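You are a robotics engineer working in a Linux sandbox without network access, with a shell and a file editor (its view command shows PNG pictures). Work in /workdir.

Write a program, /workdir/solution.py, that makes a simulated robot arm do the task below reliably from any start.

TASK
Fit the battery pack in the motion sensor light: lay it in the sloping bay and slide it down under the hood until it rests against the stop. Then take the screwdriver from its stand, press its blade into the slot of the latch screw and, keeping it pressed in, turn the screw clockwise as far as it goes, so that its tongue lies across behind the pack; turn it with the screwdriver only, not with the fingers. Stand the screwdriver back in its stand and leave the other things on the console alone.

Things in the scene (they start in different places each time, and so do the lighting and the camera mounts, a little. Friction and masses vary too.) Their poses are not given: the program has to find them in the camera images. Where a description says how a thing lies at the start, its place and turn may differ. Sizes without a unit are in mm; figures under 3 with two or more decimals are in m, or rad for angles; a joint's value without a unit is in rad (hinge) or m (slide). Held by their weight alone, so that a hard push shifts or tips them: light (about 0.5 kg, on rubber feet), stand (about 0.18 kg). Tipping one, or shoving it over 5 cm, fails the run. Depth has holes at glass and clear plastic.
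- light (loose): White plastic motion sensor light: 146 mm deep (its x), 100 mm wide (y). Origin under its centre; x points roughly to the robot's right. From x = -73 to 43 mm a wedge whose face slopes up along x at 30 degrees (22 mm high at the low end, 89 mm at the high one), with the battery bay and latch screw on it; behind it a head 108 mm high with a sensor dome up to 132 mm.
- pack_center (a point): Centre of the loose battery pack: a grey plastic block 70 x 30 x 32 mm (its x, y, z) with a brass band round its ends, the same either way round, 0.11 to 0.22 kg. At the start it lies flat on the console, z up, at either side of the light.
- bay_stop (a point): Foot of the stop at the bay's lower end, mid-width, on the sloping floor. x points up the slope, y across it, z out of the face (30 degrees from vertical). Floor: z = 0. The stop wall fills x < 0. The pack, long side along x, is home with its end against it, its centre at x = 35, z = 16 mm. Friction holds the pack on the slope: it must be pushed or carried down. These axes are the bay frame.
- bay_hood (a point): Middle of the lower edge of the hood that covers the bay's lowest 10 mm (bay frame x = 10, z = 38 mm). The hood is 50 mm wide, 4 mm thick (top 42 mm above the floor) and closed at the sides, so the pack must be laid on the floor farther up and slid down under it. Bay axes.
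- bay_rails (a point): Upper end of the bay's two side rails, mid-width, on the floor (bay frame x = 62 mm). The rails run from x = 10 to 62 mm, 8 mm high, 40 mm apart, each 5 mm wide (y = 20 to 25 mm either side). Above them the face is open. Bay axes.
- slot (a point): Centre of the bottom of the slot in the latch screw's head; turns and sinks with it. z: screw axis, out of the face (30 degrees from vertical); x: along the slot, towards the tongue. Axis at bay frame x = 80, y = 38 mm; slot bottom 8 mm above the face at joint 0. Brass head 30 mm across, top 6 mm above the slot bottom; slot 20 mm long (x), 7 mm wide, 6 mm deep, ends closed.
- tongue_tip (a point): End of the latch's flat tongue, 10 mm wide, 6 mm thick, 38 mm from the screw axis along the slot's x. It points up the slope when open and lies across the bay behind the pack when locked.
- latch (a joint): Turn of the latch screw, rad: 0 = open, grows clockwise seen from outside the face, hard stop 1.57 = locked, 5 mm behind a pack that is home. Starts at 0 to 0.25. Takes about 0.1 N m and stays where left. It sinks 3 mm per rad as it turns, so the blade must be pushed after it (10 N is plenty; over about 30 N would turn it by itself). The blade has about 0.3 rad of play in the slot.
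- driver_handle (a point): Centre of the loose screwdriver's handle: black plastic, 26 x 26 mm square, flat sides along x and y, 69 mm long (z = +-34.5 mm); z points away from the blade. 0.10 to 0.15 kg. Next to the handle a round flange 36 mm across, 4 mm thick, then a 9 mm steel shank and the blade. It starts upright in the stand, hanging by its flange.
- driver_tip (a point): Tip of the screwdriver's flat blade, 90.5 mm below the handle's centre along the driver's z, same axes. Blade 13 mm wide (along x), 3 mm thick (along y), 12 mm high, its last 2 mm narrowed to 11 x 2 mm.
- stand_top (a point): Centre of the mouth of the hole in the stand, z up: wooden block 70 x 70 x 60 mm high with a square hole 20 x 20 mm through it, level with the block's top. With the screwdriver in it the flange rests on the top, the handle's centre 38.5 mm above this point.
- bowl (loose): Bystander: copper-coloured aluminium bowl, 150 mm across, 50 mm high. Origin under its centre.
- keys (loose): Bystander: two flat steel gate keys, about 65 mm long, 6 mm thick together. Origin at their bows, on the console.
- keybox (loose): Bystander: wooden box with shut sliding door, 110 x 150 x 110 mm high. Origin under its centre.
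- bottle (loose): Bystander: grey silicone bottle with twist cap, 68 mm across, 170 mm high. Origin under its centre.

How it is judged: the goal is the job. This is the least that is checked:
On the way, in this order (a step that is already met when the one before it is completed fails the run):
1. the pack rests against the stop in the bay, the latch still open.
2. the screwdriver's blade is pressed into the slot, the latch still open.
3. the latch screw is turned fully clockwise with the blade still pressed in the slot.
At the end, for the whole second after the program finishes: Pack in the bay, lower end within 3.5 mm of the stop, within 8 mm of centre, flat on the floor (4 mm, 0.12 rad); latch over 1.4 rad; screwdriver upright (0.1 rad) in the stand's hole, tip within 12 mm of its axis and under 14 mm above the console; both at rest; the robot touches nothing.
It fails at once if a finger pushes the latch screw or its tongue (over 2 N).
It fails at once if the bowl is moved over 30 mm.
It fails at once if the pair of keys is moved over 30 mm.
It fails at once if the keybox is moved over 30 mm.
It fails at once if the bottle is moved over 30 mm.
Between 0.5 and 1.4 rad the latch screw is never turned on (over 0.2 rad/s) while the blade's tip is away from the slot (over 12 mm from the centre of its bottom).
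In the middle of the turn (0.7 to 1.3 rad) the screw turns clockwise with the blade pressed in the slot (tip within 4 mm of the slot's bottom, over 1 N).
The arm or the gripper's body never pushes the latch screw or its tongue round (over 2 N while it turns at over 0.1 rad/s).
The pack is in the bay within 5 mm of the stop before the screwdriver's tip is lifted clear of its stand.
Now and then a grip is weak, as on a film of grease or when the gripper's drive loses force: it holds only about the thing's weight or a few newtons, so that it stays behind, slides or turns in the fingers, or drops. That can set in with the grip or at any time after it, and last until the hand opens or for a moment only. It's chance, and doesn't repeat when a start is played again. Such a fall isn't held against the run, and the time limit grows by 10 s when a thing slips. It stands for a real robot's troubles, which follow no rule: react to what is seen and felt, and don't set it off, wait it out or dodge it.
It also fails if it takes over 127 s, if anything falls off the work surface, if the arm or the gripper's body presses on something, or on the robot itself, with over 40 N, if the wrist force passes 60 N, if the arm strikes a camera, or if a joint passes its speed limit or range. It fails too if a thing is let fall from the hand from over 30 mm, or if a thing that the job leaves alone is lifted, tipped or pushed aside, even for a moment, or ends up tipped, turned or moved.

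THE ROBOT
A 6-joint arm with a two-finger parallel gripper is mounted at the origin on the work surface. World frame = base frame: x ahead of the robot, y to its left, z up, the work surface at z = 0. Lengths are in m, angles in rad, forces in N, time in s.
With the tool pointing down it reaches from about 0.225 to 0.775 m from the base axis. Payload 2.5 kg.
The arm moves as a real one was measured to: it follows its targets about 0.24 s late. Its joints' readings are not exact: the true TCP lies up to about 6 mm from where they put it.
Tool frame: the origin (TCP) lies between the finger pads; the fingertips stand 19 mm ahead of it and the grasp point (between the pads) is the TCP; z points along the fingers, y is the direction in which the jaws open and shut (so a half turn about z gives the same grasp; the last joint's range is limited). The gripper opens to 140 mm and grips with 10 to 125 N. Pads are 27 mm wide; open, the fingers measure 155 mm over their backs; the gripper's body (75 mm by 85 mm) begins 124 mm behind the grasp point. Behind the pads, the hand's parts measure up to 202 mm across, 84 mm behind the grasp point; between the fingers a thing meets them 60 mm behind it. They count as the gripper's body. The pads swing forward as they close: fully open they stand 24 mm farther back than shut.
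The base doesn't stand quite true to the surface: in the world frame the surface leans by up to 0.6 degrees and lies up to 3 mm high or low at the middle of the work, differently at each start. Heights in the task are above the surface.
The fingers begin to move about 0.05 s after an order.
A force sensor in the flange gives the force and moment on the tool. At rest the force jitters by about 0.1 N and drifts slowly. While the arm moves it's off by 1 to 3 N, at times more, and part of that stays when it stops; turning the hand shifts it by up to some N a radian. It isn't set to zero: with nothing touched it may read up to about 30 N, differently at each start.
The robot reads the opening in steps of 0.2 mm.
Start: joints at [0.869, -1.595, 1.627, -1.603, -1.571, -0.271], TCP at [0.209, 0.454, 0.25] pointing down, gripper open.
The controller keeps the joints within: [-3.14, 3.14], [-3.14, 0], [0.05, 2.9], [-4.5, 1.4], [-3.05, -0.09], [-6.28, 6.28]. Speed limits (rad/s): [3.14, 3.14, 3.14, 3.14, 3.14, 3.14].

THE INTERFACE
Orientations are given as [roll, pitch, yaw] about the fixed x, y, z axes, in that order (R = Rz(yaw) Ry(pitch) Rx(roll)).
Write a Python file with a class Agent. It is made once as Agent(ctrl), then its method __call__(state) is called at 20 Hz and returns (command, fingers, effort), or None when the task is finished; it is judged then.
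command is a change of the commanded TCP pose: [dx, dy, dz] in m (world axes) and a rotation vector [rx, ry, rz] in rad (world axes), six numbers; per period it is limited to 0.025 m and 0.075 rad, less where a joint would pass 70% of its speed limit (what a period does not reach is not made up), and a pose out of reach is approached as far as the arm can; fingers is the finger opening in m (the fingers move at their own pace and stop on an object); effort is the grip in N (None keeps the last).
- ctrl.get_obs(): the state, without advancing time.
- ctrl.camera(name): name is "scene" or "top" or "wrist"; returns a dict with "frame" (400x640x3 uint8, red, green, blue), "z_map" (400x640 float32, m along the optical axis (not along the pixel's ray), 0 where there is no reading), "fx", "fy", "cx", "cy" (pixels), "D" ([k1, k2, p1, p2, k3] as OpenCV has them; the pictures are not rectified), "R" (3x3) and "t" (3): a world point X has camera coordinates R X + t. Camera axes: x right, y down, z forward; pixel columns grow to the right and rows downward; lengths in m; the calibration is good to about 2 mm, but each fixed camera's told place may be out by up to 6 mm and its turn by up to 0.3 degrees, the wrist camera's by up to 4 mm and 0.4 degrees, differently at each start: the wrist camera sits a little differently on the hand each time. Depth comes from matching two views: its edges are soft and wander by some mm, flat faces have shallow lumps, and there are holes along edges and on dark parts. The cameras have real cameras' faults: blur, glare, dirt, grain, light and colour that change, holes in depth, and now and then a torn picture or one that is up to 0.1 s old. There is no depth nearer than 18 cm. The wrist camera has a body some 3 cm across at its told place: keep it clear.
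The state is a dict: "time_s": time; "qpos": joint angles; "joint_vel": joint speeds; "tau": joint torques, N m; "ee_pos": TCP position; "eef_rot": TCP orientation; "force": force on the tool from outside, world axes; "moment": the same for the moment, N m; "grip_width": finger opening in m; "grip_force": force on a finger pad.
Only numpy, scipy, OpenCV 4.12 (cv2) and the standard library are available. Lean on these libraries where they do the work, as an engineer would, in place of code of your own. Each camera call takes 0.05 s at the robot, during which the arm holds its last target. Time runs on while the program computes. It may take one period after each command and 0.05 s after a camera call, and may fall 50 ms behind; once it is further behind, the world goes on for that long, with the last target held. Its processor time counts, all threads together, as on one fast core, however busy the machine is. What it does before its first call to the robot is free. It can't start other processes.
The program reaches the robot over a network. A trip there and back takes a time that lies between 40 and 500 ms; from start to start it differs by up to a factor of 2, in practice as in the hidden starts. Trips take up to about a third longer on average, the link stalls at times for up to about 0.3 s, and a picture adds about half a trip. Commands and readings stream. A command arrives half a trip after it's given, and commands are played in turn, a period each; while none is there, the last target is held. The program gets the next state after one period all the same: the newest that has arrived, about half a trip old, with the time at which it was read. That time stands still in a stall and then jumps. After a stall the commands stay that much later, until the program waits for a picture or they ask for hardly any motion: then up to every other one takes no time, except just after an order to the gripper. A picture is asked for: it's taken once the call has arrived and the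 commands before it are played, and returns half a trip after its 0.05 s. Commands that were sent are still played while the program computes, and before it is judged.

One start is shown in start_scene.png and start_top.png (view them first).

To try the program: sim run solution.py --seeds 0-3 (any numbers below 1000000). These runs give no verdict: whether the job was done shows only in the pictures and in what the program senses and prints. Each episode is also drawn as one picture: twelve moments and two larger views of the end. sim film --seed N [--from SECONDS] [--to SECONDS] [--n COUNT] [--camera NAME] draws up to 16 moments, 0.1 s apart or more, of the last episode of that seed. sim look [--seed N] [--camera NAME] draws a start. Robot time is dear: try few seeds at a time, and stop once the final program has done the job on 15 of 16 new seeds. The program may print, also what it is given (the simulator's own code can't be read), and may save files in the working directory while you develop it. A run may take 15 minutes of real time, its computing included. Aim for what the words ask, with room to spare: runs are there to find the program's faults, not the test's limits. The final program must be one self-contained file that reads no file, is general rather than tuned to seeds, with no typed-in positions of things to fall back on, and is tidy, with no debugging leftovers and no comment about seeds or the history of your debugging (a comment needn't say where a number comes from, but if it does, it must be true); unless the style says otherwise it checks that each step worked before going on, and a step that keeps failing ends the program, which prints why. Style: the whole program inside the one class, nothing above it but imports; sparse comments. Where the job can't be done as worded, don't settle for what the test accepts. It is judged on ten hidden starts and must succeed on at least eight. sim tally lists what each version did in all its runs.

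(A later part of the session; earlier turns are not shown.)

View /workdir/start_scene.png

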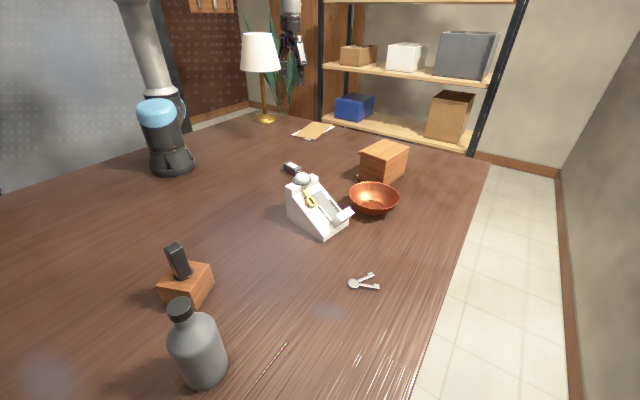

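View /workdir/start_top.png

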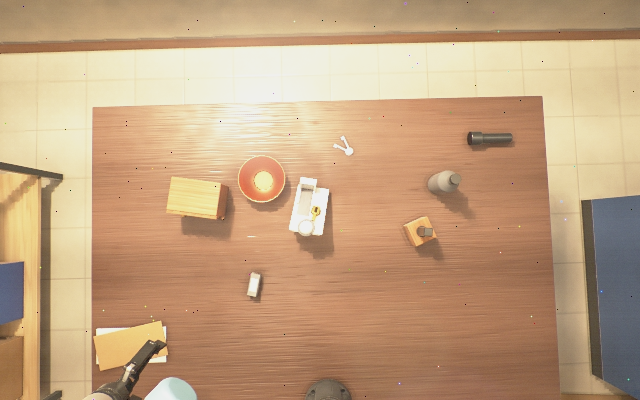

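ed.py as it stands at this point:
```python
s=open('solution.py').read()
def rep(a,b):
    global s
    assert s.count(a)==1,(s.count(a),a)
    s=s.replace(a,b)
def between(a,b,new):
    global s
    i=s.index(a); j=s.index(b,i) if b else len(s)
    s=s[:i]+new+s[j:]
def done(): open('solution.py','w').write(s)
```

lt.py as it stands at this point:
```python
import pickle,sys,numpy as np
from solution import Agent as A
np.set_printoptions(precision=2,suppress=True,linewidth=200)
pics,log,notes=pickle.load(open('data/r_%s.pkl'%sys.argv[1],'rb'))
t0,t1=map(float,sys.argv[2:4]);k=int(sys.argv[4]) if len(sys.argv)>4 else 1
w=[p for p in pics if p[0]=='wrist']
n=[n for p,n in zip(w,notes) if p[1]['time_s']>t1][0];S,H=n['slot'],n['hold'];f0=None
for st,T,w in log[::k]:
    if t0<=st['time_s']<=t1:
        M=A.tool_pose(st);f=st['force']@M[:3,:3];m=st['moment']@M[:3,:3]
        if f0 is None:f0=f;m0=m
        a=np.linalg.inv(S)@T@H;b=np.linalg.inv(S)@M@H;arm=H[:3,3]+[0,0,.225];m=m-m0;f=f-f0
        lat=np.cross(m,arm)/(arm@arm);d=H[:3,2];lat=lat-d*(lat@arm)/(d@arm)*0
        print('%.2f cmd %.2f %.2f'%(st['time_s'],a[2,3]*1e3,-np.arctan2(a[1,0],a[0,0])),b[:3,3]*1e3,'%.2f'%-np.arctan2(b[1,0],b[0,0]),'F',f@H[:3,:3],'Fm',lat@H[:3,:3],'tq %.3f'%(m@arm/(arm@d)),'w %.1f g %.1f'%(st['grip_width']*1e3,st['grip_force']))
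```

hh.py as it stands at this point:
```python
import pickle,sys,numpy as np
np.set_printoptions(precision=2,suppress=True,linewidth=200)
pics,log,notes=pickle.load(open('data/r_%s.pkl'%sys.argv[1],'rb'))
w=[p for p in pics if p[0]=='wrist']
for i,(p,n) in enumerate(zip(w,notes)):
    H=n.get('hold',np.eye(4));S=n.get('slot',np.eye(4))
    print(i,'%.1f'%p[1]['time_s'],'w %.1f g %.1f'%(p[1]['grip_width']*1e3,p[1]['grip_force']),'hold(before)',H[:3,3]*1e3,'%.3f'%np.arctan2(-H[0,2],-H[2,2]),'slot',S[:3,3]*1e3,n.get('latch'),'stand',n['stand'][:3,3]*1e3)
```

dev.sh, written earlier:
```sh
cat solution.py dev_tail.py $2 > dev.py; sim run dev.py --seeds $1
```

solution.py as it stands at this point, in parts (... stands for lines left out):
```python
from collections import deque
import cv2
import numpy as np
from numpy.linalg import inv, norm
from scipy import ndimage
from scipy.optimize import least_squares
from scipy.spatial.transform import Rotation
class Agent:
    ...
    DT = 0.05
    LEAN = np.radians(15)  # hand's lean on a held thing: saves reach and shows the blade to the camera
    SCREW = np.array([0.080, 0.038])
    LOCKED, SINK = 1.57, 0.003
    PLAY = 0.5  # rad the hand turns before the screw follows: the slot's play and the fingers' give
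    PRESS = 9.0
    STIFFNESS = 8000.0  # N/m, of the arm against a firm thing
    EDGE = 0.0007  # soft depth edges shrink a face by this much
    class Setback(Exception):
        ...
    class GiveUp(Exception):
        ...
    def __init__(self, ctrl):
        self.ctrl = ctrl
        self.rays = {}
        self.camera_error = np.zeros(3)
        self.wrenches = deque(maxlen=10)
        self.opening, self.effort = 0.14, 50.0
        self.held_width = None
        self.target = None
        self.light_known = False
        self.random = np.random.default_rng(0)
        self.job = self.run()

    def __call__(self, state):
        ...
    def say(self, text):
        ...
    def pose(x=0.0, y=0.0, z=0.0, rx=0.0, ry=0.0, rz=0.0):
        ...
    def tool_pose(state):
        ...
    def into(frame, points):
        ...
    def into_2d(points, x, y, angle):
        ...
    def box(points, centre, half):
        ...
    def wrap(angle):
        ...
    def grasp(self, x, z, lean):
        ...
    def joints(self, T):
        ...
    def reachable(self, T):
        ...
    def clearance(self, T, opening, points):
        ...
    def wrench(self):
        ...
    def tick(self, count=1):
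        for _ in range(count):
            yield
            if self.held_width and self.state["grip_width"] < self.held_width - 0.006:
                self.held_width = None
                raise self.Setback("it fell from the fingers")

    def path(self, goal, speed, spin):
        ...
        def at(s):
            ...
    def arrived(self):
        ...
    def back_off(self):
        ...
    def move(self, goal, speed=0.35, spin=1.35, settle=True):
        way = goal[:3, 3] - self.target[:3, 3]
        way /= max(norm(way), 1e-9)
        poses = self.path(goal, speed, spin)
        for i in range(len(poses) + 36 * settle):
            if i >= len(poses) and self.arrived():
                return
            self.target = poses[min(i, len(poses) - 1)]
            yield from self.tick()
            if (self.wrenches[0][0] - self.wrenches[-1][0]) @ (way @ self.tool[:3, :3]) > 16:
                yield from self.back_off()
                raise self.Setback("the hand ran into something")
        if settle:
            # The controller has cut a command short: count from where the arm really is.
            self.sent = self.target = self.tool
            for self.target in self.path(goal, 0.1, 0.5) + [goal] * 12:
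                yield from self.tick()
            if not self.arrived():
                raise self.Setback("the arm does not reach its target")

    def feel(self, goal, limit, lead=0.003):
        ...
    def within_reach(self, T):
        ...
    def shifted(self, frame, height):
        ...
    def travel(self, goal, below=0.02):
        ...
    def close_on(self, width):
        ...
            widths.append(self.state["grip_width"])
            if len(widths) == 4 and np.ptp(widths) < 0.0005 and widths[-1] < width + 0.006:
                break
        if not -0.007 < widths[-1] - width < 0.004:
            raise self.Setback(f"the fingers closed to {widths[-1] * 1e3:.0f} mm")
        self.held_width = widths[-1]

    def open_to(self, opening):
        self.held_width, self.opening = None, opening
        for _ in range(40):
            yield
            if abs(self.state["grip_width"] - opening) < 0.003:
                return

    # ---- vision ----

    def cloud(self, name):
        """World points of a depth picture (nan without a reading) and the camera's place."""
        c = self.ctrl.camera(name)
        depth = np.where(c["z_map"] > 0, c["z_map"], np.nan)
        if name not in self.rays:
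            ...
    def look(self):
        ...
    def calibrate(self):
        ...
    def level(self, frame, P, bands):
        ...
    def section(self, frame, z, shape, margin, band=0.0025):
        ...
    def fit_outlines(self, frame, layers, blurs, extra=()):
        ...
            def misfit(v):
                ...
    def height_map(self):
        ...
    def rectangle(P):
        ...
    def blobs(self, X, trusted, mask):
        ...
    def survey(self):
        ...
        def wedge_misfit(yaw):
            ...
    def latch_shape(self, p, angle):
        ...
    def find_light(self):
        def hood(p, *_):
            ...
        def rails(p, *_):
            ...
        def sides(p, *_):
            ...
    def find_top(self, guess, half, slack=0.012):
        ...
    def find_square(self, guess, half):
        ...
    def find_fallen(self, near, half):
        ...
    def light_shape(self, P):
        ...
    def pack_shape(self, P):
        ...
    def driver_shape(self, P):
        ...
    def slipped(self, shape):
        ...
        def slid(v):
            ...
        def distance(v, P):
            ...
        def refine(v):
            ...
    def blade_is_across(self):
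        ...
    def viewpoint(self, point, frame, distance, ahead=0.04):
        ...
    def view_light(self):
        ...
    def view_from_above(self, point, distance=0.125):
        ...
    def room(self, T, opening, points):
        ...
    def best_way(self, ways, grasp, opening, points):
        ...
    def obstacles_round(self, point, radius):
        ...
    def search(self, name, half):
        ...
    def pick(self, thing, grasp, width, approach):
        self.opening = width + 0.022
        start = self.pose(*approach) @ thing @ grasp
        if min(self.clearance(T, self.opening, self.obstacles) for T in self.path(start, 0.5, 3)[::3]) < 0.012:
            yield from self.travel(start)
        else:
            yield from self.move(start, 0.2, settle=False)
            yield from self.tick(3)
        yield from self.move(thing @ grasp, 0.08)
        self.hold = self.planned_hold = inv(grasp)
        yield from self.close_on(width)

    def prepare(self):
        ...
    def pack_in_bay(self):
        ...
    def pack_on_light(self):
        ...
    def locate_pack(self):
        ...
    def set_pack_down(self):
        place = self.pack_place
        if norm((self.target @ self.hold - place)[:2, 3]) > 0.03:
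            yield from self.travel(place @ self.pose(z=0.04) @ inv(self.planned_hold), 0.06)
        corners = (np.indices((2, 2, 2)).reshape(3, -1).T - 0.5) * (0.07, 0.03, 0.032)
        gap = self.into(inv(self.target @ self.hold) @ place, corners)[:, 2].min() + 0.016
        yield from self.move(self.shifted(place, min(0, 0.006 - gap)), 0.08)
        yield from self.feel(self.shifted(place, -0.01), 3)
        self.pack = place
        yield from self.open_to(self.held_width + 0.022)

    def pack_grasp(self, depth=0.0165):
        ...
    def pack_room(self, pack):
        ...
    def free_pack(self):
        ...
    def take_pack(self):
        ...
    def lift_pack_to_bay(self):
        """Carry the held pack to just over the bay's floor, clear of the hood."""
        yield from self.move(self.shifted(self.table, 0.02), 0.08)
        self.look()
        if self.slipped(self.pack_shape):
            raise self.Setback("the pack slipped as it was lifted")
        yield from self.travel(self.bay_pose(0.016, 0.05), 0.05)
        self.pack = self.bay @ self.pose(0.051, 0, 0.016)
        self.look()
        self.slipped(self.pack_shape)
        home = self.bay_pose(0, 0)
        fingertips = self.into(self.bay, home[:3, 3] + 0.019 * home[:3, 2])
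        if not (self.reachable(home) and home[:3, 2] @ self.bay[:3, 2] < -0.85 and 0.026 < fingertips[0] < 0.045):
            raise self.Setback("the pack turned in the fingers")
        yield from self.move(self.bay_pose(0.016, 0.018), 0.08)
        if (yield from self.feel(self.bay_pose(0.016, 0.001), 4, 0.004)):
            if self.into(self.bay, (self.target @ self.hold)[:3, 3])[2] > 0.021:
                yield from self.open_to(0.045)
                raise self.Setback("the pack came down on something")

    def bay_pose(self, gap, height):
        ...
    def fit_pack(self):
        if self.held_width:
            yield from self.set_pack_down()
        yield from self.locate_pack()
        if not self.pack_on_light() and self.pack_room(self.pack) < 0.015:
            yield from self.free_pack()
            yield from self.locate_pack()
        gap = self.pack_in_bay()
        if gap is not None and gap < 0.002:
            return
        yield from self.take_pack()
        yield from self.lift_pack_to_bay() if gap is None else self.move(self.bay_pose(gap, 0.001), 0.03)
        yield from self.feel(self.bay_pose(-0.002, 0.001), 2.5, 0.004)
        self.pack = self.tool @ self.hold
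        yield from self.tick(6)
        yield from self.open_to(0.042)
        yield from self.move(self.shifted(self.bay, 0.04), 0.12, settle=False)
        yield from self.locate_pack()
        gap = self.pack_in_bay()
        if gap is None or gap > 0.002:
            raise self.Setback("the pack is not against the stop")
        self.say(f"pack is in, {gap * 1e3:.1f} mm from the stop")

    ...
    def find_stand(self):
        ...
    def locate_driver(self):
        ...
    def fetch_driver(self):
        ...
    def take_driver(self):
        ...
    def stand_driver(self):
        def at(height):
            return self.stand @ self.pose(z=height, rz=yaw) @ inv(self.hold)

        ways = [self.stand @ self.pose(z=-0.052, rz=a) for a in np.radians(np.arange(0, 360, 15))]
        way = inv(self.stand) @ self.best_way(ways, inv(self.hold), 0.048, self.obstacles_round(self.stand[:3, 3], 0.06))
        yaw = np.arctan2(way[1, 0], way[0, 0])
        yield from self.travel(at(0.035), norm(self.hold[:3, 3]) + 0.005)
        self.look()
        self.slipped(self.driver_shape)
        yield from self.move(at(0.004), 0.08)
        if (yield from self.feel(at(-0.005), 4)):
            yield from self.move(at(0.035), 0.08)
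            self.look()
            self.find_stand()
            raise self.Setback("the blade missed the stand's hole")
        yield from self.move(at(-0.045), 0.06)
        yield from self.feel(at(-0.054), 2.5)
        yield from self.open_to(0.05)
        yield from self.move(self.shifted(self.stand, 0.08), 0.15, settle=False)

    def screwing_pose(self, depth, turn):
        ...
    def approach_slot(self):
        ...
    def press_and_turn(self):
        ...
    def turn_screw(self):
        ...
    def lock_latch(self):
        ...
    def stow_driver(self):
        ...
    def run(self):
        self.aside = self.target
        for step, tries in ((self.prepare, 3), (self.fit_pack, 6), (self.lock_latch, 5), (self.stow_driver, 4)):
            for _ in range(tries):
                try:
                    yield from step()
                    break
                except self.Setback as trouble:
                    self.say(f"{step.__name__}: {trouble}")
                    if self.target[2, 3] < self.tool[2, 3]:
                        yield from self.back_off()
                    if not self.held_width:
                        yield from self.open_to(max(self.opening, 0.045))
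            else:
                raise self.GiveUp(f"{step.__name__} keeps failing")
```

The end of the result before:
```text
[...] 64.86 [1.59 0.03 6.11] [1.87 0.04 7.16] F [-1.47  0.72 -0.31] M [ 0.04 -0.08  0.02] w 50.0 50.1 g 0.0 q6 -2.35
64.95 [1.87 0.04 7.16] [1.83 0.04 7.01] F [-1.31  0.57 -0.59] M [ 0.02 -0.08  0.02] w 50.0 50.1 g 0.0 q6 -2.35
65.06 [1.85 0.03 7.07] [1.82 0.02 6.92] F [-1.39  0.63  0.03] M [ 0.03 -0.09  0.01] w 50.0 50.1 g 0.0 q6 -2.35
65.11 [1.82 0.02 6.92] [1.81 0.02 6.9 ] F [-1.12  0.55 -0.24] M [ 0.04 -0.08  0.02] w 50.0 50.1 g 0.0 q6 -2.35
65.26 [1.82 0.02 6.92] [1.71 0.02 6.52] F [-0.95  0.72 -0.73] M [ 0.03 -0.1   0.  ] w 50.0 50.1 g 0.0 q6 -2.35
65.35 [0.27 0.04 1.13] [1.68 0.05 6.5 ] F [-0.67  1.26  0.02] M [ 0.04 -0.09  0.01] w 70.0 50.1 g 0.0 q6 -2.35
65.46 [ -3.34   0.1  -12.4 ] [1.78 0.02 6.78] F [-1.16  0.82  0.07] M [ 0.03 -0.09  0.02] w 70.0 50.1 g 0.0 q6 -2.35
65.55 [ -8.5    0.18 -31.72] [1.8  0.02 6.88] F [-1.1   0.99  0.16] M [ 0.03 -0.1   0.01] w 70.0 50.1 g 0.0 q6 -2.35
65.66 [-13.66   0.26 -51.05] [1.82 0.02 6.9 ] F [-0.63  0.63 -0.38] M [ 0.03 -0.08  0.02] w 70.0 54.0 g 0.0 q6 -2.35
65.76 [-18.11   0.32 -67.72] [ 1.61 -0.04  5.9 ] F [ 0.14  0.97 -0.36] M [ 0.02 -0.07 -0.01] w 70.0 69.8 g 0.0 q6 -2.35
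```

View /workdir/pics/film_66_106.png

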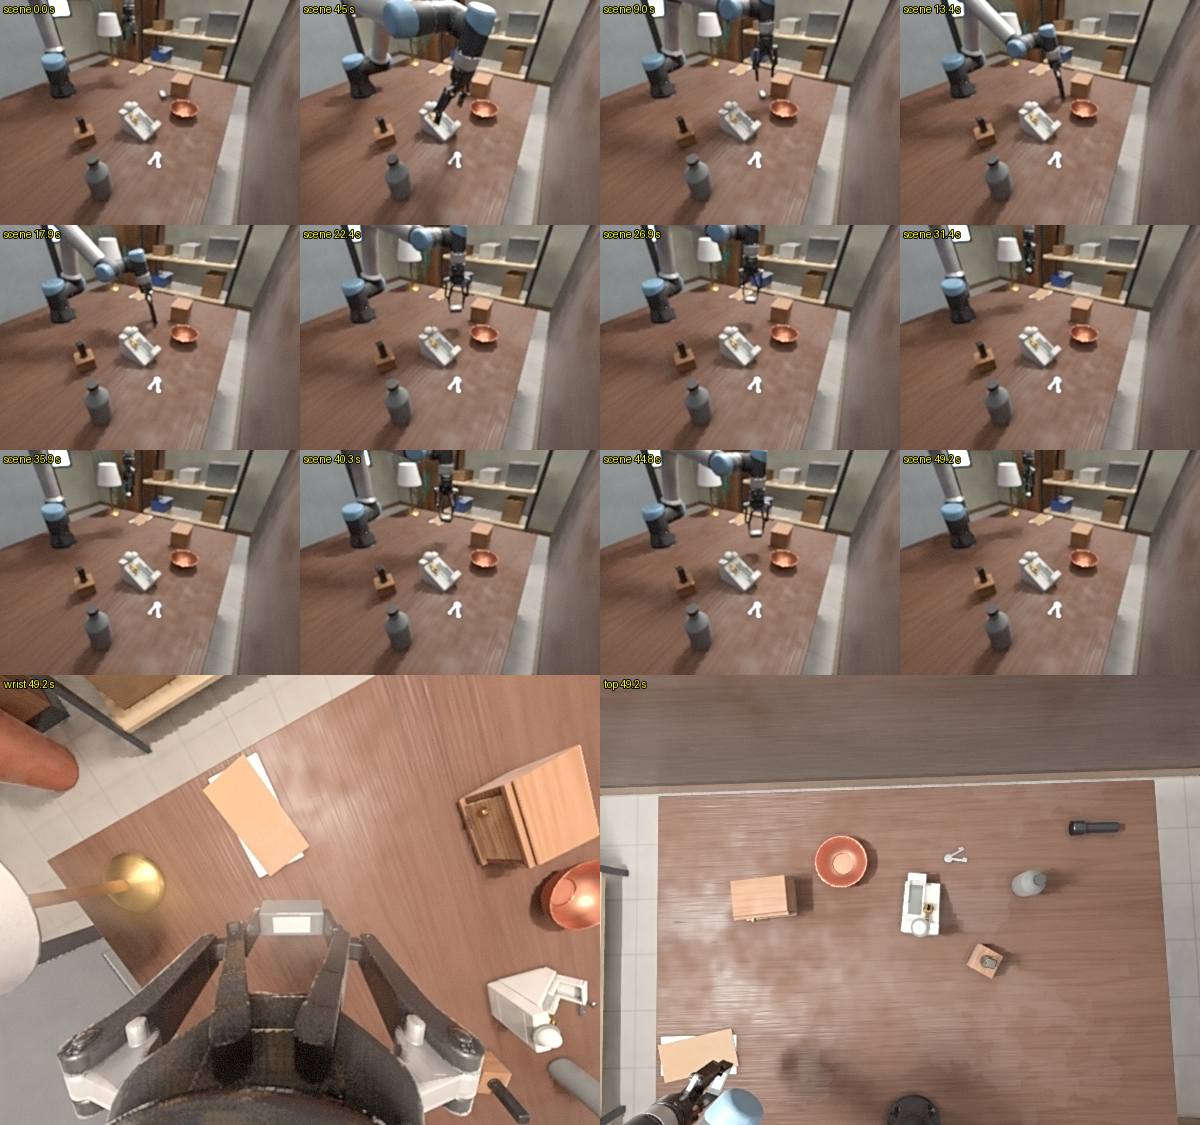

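```bash
cd /workdir; python3 - <<'E'
from ed import *
between("    def open_to(","    # ---- vision",'''    def let_go(self):
        """Open the fingers as far as before the grip and lift them clear."""
        self.held_width, self.opening = None, self.release_opening
        for _ in range(40):
            yield
            if abs(self.state["grip_width"] - self.opening) < 0.003:
                break
        yield from self.move(self.within_reach(self.pose(z=self.release_rise) @ self.target), 0.15, settle=False)
        yield from self.tick(4)
        self.release_opening = None

''')
rep("        self.held_width = None\n        self.target","        self.held_width = self.release_opening = None\n        self.target")
rep("""        yield from self.move(thing @ grasp, 0.08)
        self.hold""","""        self.release_opening, self.release_rise = self.opening, 0.08 if width < 0.03 else 0.045
        yield from self.move(thing @ grasp, 0.08)
        self.hold""")
rep("""            if (self.wrenches[0][0] - self.wrenches[-1][0]) @ (way @ self.tool[:3, :3]) > 16:""","""            if way[2] < 0.5 and (self.wrenches[0][0] - self.wrenches[-1][0]) @ (way @ self.tool[:3, :3]) > 16:""")
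rep("""        yield from self.move(self.shifted(place, min(0, 0.006 - gap)), 0.08)
        yield from self.feel(self.shifted(place, -0.01), 3)
        self.pack = place
        yield from self.open_to(self.held_width + 0.022)
""","""        down = self.shifted(place, -gap)
        yield from self.move(self.shifted(place, min(0, 0.004 - gap)), 0.08)
        yield from self.feel(down, 3, 0.002)
        self.pack = place
        yield from self.let_go()
""")
rep("                yield from self.open_to(0.045)\n","                yield from self.let_go()\n")
rep("""        yield from self.open_to(0.042)
        yield from self.move(self.shifted(self.bay, 0.04), 0.12, settle=False)
""","        yield from self.let_go()\n")
rep("""        yield from self.feel(at(-0.054), 2.5)
        yield from self.open_to(0.05)
        yield from self.move(self.shifted(self.stand, 0.08), 0.15, settle=False)
""","""        yield from self.feel(at(-0.0512), 2.5, 0.0025)
        yield from self.let_go()
""")
rep("""                    if not self.held_width:
                        yield from self.open_to(max(self.opening, 0.045))
""","""                    if self.release_opening and not self.held_width:
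                        yield from self.let_go()
""")
done()
E
python3 - <<'E'
import pickle,glob,numpy as np
np.set_printoptions(precision=2,suppress=True)
for f in sorted(glob.glob('/workdir/data/r_*.pkl')):
    n=[x for x in pickle.load(open(f,'rb'))[2] if 'latch' in x]
    pre=[x for x in n if x['latch']<.3][-1]['bay']
    o=[]
    for a,b in((n[0]['bay'],pre),(pre,n[-1]['bay'])):
        d=np.linalg.inv(a)@b;o.append((d[:3,3]*1e3,round(float(np.arctan2(d[1,0],d[0,0])),3)))
    print(f[-9:],o)
E
python3 lt.py 3294 43 50 4
```

```text
_1068.pkl [(array([ 0.15,  0.16, -0.13]), -0.002), (array([ 0.31,  0.83, -0.35]), -0.004)]
_1097.pkl [(array([ 0.02, -0.15,  0.12]), 0.002), (array([-0.64,  0.42,  0.07]), -0.003)]
_1335.pkl [(array([-0.49,  0.17,  0.34]), -0.003), (array([ 0.26,  1.52, -0.35]), -0.008)]
_1700.pkl [(array([-0.07, -0.17, -0.16]), 0.002), (array([-0.45,  0.3 ,  0.34]), 0.0)]
_1712.pkl [(array([-0.57, -0.01,  0.35]), 0.0), (array([ 0.01,  1.1 , -0.15]), -0.006)]
_1793.pkl [(array([-0.45,  0.09,  0.4 ]), -0.002), (array([-0.26,  0.14, -0.19]), -0.002)]
_1803.pkl [(array([ 0.09, -0.11, -0.2 ]), 0.002), (array([-0.56,  0.5 ,  0.26]), -0.002)]
_1824.pkl [(array([ 1.12,  2.76, -0.61]), 0.017), (array([-0.34,  0.72,  0.08]), -0.004)]
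_2996.pkl [(array([-1.55,  0.19,  0.86]), -0.001), (array([ 0.56,  1.33, -0.1 ]), -0.011)]
_3275.pkl [(array([-0.79,  0.39,  0.4 ]), -0.004), (array([-0.24,  0.2 ,  0.15]), 0.001)]
_3294.pkl [(array([-0.12,  0.2 , -0.01]), -0.001), (array([ 0.03,  0.79, -0.1 ]), -0.007)]
_3729.pkl [(array([ 0., -0.,  0.]), -0.0), (array([ 0., -0.,  0.]), -0.0)]
r_427.pkl [(array([-0.22,  0.17,  0.23]), -0.002), (array([-0.26,  0.19,  0.06]), -0.001)]
r_559.pkl [(array([-0.37,  0.1 ,  0.21]), -0.004), (array([-0.27,  0.54, -0.1 ]), 0.002)]
43.10 cmd 3.07 0.01 [ 0.01 -0.03  6.27] 0.01 F [0. 0. 0.] Fm [0. 0. 0.] tq -0.000 w 25.5 g 48.7
43.35 cmd 2.08 0.01 [ 0.   -0.04  5.04] 0.01 F [ 0.46 -0.05 -0.01] Fm [ 0.06 -0.04 -0.01] tq -0.009 w 25.5 g 48.7
43.53 cmd 0.76 0.01 [ 0.01 -0.03  4.03] 0.01 F [ 0.2  -0.61  0.14] Fm [ 0.1  -0.01 -0.02] tq -0.007 w 25.5 g 48.7
43.73 cmd -0.23 0.01 [ 0.01 -0.04  2.9 ] 0.01 F [-0.73 -0.31  0.45] Fm [ 0.13 -0.07 -0.02] tq -0.008 w 25.5 g 48.7
43.94 cmd -1.22 0.01 [ 0.01 -0.04  1.78] 0.01 F [-0.53 -0.72  0.46] Fm [ 0.13  0.01 -0.02] tq -0.034 w 25.5 g 48.7
44.14 cmd -2.54 0.01 [ 0.01 -0.04  0.67] 0.01 F [-0.04 -0.97 -0.21] Fm [ 0.08  0.09 -0.01] tq -0.019 w 25.5 g 48.7
44.35 cmd -2.01 0.01 [-0.1  -0.01 -0.21] 0.01 F [-0.17 -0.76  2.4 ] Fm [-0.68 -0.02  0.13] tq -0.023 w 25.5 g 48.9
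44.53 cmd -1.34 0.01 [-0.26  0.03 -0.63] 0.01 F [-0.15 -0.56  5.86] Fm [-1.66 -0.25  0.31] tq -0.006 w 25.5 g 49.3
44.71 cmd -1.34 0.01 [-0.47  0.08 -1.  ] 0.01 F [ 0.   -0.45  9.38] Fm [-3.12 -0.37  0.59] tq -0.007 w 25.5 g 49.6
44.93 cmd -1.34 0.01 [-0.34 -0.01 -0.57] 0.01 F [-1.56 -0.66  4.13] Fm [-2.09 -0.35  0.39] tq -0.017 w 25.5 g 49.4
45.14 cmd -1.34 0.08 [-0.33 -0.   -0.55] 0.01 F [-1.35 -0.45  4.31] Fm [-2.37 -0.35  0.44] tq -0.021 w 25.5 g 49.4
45.33 cmd -1.38 0.23 [-0.33  0.01 -0.57] 0.01 F [-1.71 -0.09  4.64] Fm [-2.47 -0.38  0.46] tq -0.017 w 25.5 g 49.4
45.52 cmd -1.45 0.37 [-0.33  0.02 -0.58] 0.02 F [-1.42 -0.88  5.  ] Fm [-2.44 -0.58  0.46] tq -0.035 w 25.5 g 49.3
45.72 cmd -1.51 0.51 [-0.29  0.15 -0.58] 0.09 F [-1.13 -0.37  5.55] Fm [-2.53 -0.12  0.47] tq -0.023 w 25.5 g 49.3
45.93 cmd -1.96 0.65 [-0.23  0.18 -0.63] 0.23 F [-2.13  1.48  5.16] Fm [-2.59 -0.28  0.49] tq 0.023 w 25.5 g 49.3
46.12 cmd -2.42 0.79 [-0.24  0.03 -0.65] 0.36 F [-1.54  0.1   5.88] Fm [-2.31 -2.09  0.43] tq 0.038 w 25.5 g 49.4
46.31 cmd -2.89 0.93 [-0.27 -0.08 -0.68] 0.49 F [-0.82  2.08  6.1 ] Fm [-2.09 -2.92  0.39] tq 0.135 w 25.5 g 49.5
46.52 cmd -3.33 1.07 [-0.29 -0.13 -0.98] 0.63 F [-0.85  2.47  7.22] Fm [-1.44 -3.62  0.27] tq 0.166 w 25.5 g 49.5
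46.70 cmd -3.76 1.21 [-0.3  -0.17 -1.35] 0.76 F [-1.75  3.65  8.01] Fm [-0.74 -4.24  0.14] tq 0.184 w 25.5 g 49.5
46.95 cmd -4.20 1.35 [-0.35 -0.23 -1.89] 0.93 F [-1.12  4.03  7.42] Fm [ 0.1  -4.82 -0.02] tq 0.186 w 25.5 g 49.5
47.14 cmd -4.65 1.48 [-0.38 -0.26 -2.32] 1.06 F [-2.31  4.82  6.72] Fm [ 0.79 -5.25 -0.15] tq 0.182 w 25.5 g 49.5
47.33 cmd -5.10 1.62 [-0.45 -0.3  -2.78] 1.19 F [-2.67  4.45  6.45] Fm [ 1.55 -5.71 -0.29] tq 0.176 w 25.5 g 49.5
47.54 cmd -5.55 1.76 [-0.5  -0.31 -3.27] 1.34 F [-3.34  5.22  6.55] Fm [ 2.44 -5.87 -0.46] tq 0.168 w 25.5 g 49.5
47.70 cmd -5.96 1.88 [-0.53 -0.31 -3.62] 1.45 F [-3.37  7.03  7.35] Fm [ 3.02 -6.01 -0.57] tq 0.178 w 25.5 g 49.5
47.94 cmd -5.99 1.96 [-0.59 -0.24 -4.18] 1.61 F [-5.26  6.78  6.78] Fm [ 4.04 -5.68 -0.76] tq 0.124 w 25.5 g 49.5
48.13 cmd -6.02 2.00 [-0.62 -0.23 -4.61] 1.74 F [-6.04  6.7   6.84] Fm [ 4.51 -5.27 -0.85] tq 0.082 w 25.5 g 49.5
48.33 cmd -6.05 2.04 [-0.6  -0.17 -4.94] 1.86 F [-7.32  8.01  7.04] Fm [ 5.01 -4.92 -0.94] tq 0.069 w 25.5 g 49.6
48.54 cmd -6.08 2.08 [-0.47 -0.08 -5.22] 1.94 F [-8.1   6.7   6.72] Fm [ 4.91 -3.99 -0.92] tq 0.059 w 25.5 g 49.5
48.72 cmd -6.12 2.12 [-0.39 -0.01 -5.29] 1.99 F [-8.7   7.64  6.04] Fm [ 4.66 -3.89 -0.87] tq 0.099 w 25.5 g 49.5
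48.94 cmd -6.16 2.16 [-0.36  0.08 -5.33] 2.04 F [-9.78  6.11  6.61] Fm [ 4.39 -4.1  -0.82] tq 0.101 w 25.5 g 49.5
49.15 cmd -6.17 2.17 [-0.38  0.16 -5.33] 2.08 F [-9.65  6.78  7.44] Fm [ 4.25 -4.6  -0.8 ] tq 0.144 w 25.5 g 49.5
49.34 cmd -6.08 2.12 [-0.28  0.15 -5.43] 2.12 F [-10.23   7.54   6.59] Fm [ 4.12 -3.63 -0.77] tq 0.166 w 25.5 g 49.5
49.53 cmd -5.81 1.97 [-0.3   0.21 -5.43] 2.15 F [-10.45   6.58   6.62] Fm [ 3.91 -3.58 -0.73] tq 0.166 w 25.5 g 49.5
49.74 cmd -5.68 1.88 [-0.35  0.23 -5.41] 2.16 F [-10.08   6.69   7.62] Fm [ 3.9  -3.85 -0.73] tq 0.161 w 25.5 g 49.5
49.92 cmd -4.17 1.87 [-0.4   0.12 -5.42] 2.11 F [-11.36   7.13   6.47] Fm [ 3.36 -2.99 -0.63] tq 0.067 w 25.5 g 49.5
```

```bash
cd /workdir; sed -i '/self.say((first,depth,turn,full,rise))/d' solution.py; echo "{1824:['phover'],3294:['pmid','dstay']}" > plan.txt; sh dev.sh 4,102,106,110 fault.py; sim tally | tail -2
```

```text
seed 4: ran (74.38 s, 2.77 s of it while the program computed)
  peaks (forces smoothed over 0.04 s; joint_speed as a share of its limit): {'wrist_N': 14.15, 'joint_speed': 0.54}
  printed:
    [  6.5 s] moving the pack clear of its neighbour
    [ 27.7 s] FAULT phover
    [ 28.5 s] fit_pack: it fell from the fingers
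    [ 57.6 s] latch is locked, at 1.59 rad
    [ 72.2 s] screwdriver is back in its stand
    /workdir/data/r_1824.pkl
seed 102: ran (81.87 s, 2.88 s of it while the program computed)
  peaks (forces smoothed over 0.04 s; joint_speed as a share of its limit): {'wrist_N': 14.55, 'joint_speed': 0.54}
  printed:
    [  7.8 s] moving the pack clear of its neighbour
    [ 41.1 s] pack is in, -0.0 mm from the stop
    [ 66.3 s] latch is locked, at 1.57 rad
    [ 79.7 s] screwdriver is back in its stand
    /workdir/data/r_1700.pkl
seed 106: ran (93.46 s, 3.02 s of it while the program computed)
  peaks (forces smoothed over 0.04 s; joint_speed as a share of its limit): {'wrist_N': 11.66, 'joint_speed': 0.53}
  printed:
    [  7.0 s] moving the pack clear of its neighbour
    [ 26.3 s] fit_pack: the pack slipped as it was lifted
    [ 50.7 s] pack is in, -0.1 mm from the stop
    [ 77.0 s] latch is locked, at 1.59 rad
    [ 91.2 s] screwdriver is back in its stand
    /workdir/data/r_3729.pkl
seed 110: ran (105.22 s, 3.45 s of it while the program computed)
  peaks (forces smoothed over 0.04 s; joint_speed as a share of its limit): {'wrist_N': 5.62, 'joint_speed': 0.53}
  printed:
    [ 14.1 s] FAULT pmid
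    [ 15.1 s] fit_pack: it fell from the fingers
    [ 38.9 s] pack is in, -0.0 mm from the stop
    [ 46.0 s] FAULT dstay
    [ 47.7 s] lock_latch: the screwdriver slipped as it was lifted
    [ 87.8 s] latch is locked, at 1.58 rad
    [102.9 s] screwdriver is back in its stand
    /workdir/data/r_3294.pkl
seed 4 drawn, picture: /workdir/pics/film_70_4.png
seed 102 drawn, picture: /workdir/pics/film_70_102.png
seed 106 drawn, picture: /workdir/pics/film_70_106.png
seed 110 drawn, picture: /workdir/pics/film_70_110.png
4 run
version 11, dev.py: 4 runs, on seeds 4,102,106,110; peak wrist force 15 N, highest fall 86 mm, largest shift of a thing to be left alone 0 mm
The program as it stands hasn't run.
```

```bash
cd /workdir; python3 hh.py 3294 | tail -8; python3 lt.py 3294 75 84.5 5;  python3 hh.py 3729 | head -8
```

View /workdir/pics/film_70_110.png

```text
8 48.2 w 24.8 g 50.5 hold(before) [23.2  -0.   78.52] 0.262 slot [ 621.69 -136.38   79.17] 0.2024777905596813 stand [ 481.41 -157.32   62.34]
9 51.3 w 24.8 g 50.5 hold(before) [28.29 -0.   97.13] 0.262 slot [ 621.69 -136.38   79.17] 0.2024777905596813 stand [ 481.41 -157.32   62.34]
10 61.7 w 70.0 g 0.0 hold(before) [28.25 -0.   97.01] 0.263 slot [ 621.69 -136.38   79.17] 0.2024777905596813 stand [ 481.41 -157.32   62.34]
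11 67.4 w 25.6 g 26.3 hold(before) [23.2  -0.   78.52] 0.262 slot [ 621.69 -136.38   79.17] 0.2024777905596813 stand [ 481.17 -157.46   62.35]
12 70.7 w 25.6 g 26.3 hold(before) [23.14 -0.   79.09] 0.263 slot [ 621.69 -136.38   79.17] 0.2024777905596813 stand [ 481.17 -157.46   62.35]
13 88.3 w 25.6 g 25.8 hold(before) [23.06 -0.   79.12] 0.263 slot [ 621.69 -136.38   79.17] 0.2024777905596813 stand [ 481.17 -157.46   62.35]
14 92.3 w 25.6 g 25.6 hold(before) [23.06 -0.   79.12] 0.263 slot [ 618.1  -136.99   75.68] 1.5829555771633048 stand [ 481.17 -157.46   62.35]
15 103.5 w 70.0 g 0.0 hold(before) [19.3 -0.  76.8] 0.248 slot [ 618.1  -136.99   75.68] 1.5829555771633048 stand [ 481.17 -157.46   62.35]
75.15 cmd -1.24 0.01 [-0.12 -0.01 -2.01] 0.01 F [0. 0. 0.] Fm [0. 0. 0.] tq -0.000 w 25.6 g 26.3
75.45 cmd -1.24 0.01 [-0.05 -0.05 -1.18] 0.01 F [ 0.41 -0.68 -3.45] Fm [ 0.78  0.3  -0.15] tq -0.015 w 25.6 g 26.1
75.68 cmd -1.27 0.01 [ 0.   -0.03 -1.34] 0.01 F [ 0.23 -0.69 -3.33] Fm [ 0.78  0.26 -0.15] tq -0.005 w 25.6 g 26.1
75.92 cmd -1.42 0.01 [ 0.01 -0.03 -1.38] 0.01 F [ 0.24 -0.5  -3.12] Fm [ 0.76  0.29 -0.14] tq -0.006 w 25.6 g 26.1
76.19 cmd -1.57 0.01 [ 0.01 -0.04 -1.4 ] 0.01 F [ 0.13 -0.38 -3.78] Fm [ 0.78  0.3  -0.15] tq -0.016 w 25.6 g 26.1
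76.44 cmd -1.72 0.01 [ 0.   -0.03 -1.49] 0.01 F [ 0.31 -0.45 -3.59] Fm [ 0.72  0.32 -0.14] tq -0.013 w 25.6 g 26.1
76.69 cmd -1.87 0.01 [-0.01 -0.02 -1.57] 0.01 F [ 0.21 -0.48 -3.02] Fm [ 0.68  0.34 -0.13] tq -0.019 w 25.6 g 26.1
76.92 cmd -2.02 0.01 [-0.03 -0.   -1.67] 0.01 F [ 0.62 -0.17 -2.57] Fm [ 0.5   0.35 -0.1 ] tq -0.004 w 25.6 g 26.1
77.19 cmd -2.17 0.01 [-0.04  0.01 -1.77] 0.01 F [ 0.66 -0.03 -2.22] Fm [ 0.35  0.31 -0.07] tq 0.003 w 25.6 g 26.2
77.44 cmd -2.32 0.01 [-0.07  0.01 -1.85] 0.01 F [ 0.54 -0.59 -1.19] Fm [ 0.29  0.36 -0.06] tq -0.004 w 25.6 g 26.2
77.69 cmd -2.47 0.01 [-0.08  0.01 -1.92] 0.01 F [ 0.36 -0.34 -1.11] Fm [ 0.22  0.34 -0.04] tq -0.004 w 25.6 g 26.2
77.92 cmd -2.61 0.16 [-0.11  0.01 -1.99] 0.01 F [ 0.79 -0.22 -0.84] Fm [ 0.02  0.25 -0.  ] tq -0.002 w 25.6 g 26.3
78.19 cmd -2.75 0.33 [-0.12 -0.04 -2.06] 0.01 F [ 1.   -0.5  -0.31] Fm [-0.13  0.11  0.02] tq 0.005 w 25.6 g 26.3
78.44 cmd -2.88 0.47 [-0.06  0.1  -2.3 ] 0.09 F [ 0.22  1.13 -0.42] Fm [ 0.13  0.14 -0.02] tq 0.004 w 25.6 g 26.4
78.70 cmd -3.03 0.47 [ 0.03 -0.02 -2.57] 0.26 F [ 0.78  1.   -1.83] Fm [ 0.22 -0.93 -0.04] tq 0.049 w 25.6 g 26.5
78.94 cmd -3.25 0.54 [-0.08 -0.42 -2.66] 0.40 F [ 1.1   0.58 -0.73] Fm [ 0.67 -3.49 -0.13] tq 0.090 w 25.6 g 26.4
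79.18 cmd -3.92 0.72 [-0.18 -0.42 -2.7 ] 0.46 F [ 1.31  2.06 -0.78] Fm [ 0.65 -3.93 -0.12] tq 0.166 w 25.6 g 26.4
79.42 cmd -4.48 0.86 [-0.18 -0.37 -2.77] 0.50 F [ 0.83  1.99 -0.8 ] Fm [ 0.6  -4.65 -0.11] tq 0.179 w 25.6 g 26.4
79.68 cmd -5.13 1.03 [-0.16 -0.42 -3.3 ] 0.64 F [ 0.33  2.89 -0.52] Fm [ 0.88 -4.59 -0.17] tq 0.210 w 25.6 g 26.5
79.92 cmd -5.79 1.21 [-0.18 -0.41 -3.87] 0.78 F [-0.46  3.41 -0.47] Fm [ 1.5  -4.77 -0.29] tq 0.214 w 25.6 g 26.5
80.18 cmd -6.34 1.34 [-0.21 -0.37 -4.51] 0.95 F [-0.63  5.03 -1.23] Fm [ 1.96 -4.95 -0.37] tq 0.230 w 25.6 g 26.6
80.41 cmd -7.01 1.52 [-0.26 -0.35 -5.12] 1.11 F [-2.52  5.38 -0.83] Fm [ 2.51 -4.91 -0.48] tq 0.210 w 25.6 g 26.4
80.67 cmd -7.26 1.55 [-0.31 -0.28 -5.78] 1.28 F [-3.29  6.64 -1.29] Fm [ 3.06 -4.84 -0.58] tq 0.192 w 25.6 g 26.3
80.94 cmd -7.72 1.66 [-0.39 -0.2  -6.38] 1.44 F [-5.83  7.58 -0.48] Fm [ 3.63 -5.25 -0.69] tq 0.169 w 25.6 g 26.2
81.17 cmd -8.28 1.79 [-0.43 -0.07 -6.81] 1.53 F [-5.78  7.09 -0.51] Fm [ 3.72 -5.29 -0.71] tq 0.151 w 25.6 g 26.3
81.42 cmd -8.66 1.88 [-0.27 -0.04 -7.1 ] 1.59 F [-6.21  7.47 -1.1 ] Fm [ 3.97 -4.76 -0.75] tq 0.148 w 25.6 g 26.3
81.69 cmd -8.80 1.96 [-0.36 -0.05 -7.62] 1.73 F [-6.57  7.92 -0.44] Fm [ 4.21 -4.41 -0.8 ] tq 0.125 w 25.6 g 26.3
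81.93 cmd -8.92 2.01 [-0.38  0.03 -8.15] 1.84 F [-7.98  8.01 -0.59] Fm [ 4.5  -4.31 -0.86] tq 0.099 w 25.6 g 26.3
82.17 cmd -9.06 2.05 [-0.35  0.08 -8.4 ] 1.92 F [-8.69  7.25 -0.32] Fm [ 4.92 -4.26 -0.93] tq 0.070 w 25.6 g 26.3
82.42 cmd -9.19 2.10 [-0.32  0.13 -8.55] 1.99 F [-9.11  7.94  0.46] Fm [ 4.98 -4.24 -0.95] tq 0.102 w 25.6 g 26.3
82.69 cmd -9.32 2.15 [-0.28  0.15 -8.68] 2.03 F [-10.66   7.46  -0.92] Fm [ 5.04 -4.15 -0.96] tq 0.110 w 25.6 g 26.3
82.94 cmd -9.30 2.15 [-0.2   0.14 -8.87] 2.08 F [-10.45   8.46  -0.46] Fm [ 4.83 -3.26 -0.92] tq 0.145 w 25.6 g 26.3
83.17 cmd -9.03 1.99 [-0.21  0.13 -8.96] 2.13 F [-10.25   7.84  -0.95] Fm [ 5.   -3.18 -0.95] tq 0.146 w 25.6 g 26.3
83.44 cmd -8.82 1.86 [-0.26  0.19 -9.02] 2.15 F [-10.65   7.67  -0.52] Fm [ 5.01 -3.39 -0.95] tq 0.136 w 25.6 g 26.3
83.67 cmd -5.82 1.86 [-0.36  0.   -9.04] 2.08 F [-9.97  7.   -1.85] Fm [ 4.9  -2.76 -0.93] tq 0.044 w 25.6 g 26.1
83.94 cmd 2.78 1.86 [-0.23 -0.17 -8.82] 1.92 F [-8.95  9.6  -3.39] Fm [ 5.29 -3.29 -1.01] tq 0.036 w 25.6 g 25.9
84.19 cmd 11.02 1.86 [-0.   -0.09 -7.63] 1.87 F [-9.34 10.03 -5.14] Fm [ 5.36 -2.62 -1.02] tq 0.019 w 25.6 g 25.7
84.44 cmd 38.45 1.86 [-0.07 -0.05 -0.71] 1.86 F [-8.66  9.86 -4.54] Fm [ 5.09 -2.25 -0.97] tq -0.018 w 25.6 g 25.8
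0 4.5 w 140.0 g 0.0 hold(before) [0. 0. 0.] -3.142 slot [0. 0. 0.] None stand [ 452.5  -216.99   54.8 ]
1 7.5 w 70.0 g 0.0 hold(before) [0. 0. 0.] -3.142 slot [607.18 -57.88  78.56] 0.10878638714160457 stand [ 452.5  -216.99   54.8 ]
2 22.2 w 70.0 g 0.0 hold(before) [ 1.81 -0.   16.44] 0.262 slot [607.18 -57.88  78.56] 0.10878638714160457 stand [ 452.5  -216.99   54.8 ]
3 26.8 w 25.6 g 53.5 hold(before) [ 1.8 -0.  18. ] 0.262 slot [607.18 -57.88  78.56] 0.10878638714160457 stand [ 452.5  -216.99   54.8 ]
4 32.0 w 70.0 g 0.0 hold(before) [ 5.28 -0.   31.75] 0.264 slot [607.18 -57.88  78.56] 0.10878638714160457 stand [ 452.5  -216.99   54.8 ]
5 36.4 w 27.3 g 49.9 hold(before) [ 1.8 -0.  18. ] 0.262 slot [607.18 -57.88  78.56] 0.10878638714160457 stand [ 452.5  -216.99   54.8 ]
6 40.6 w 27.3 g 49.9 hold(before) [ 1.88 -0.   19.4 ] 0.260 slot [607.18 -57.88  78.56] 0.10878638714160457 stand [ 452.5  -216.99   54.8 ]
7 51.2 w 99.9 g 0.0 hold(before) [ 1.86 -0.   19.32] 0.260 slot [607.18 -57.88  78.56] 0.10878638714160457 stand [ 452.5  -216.99   54.8 ]
```

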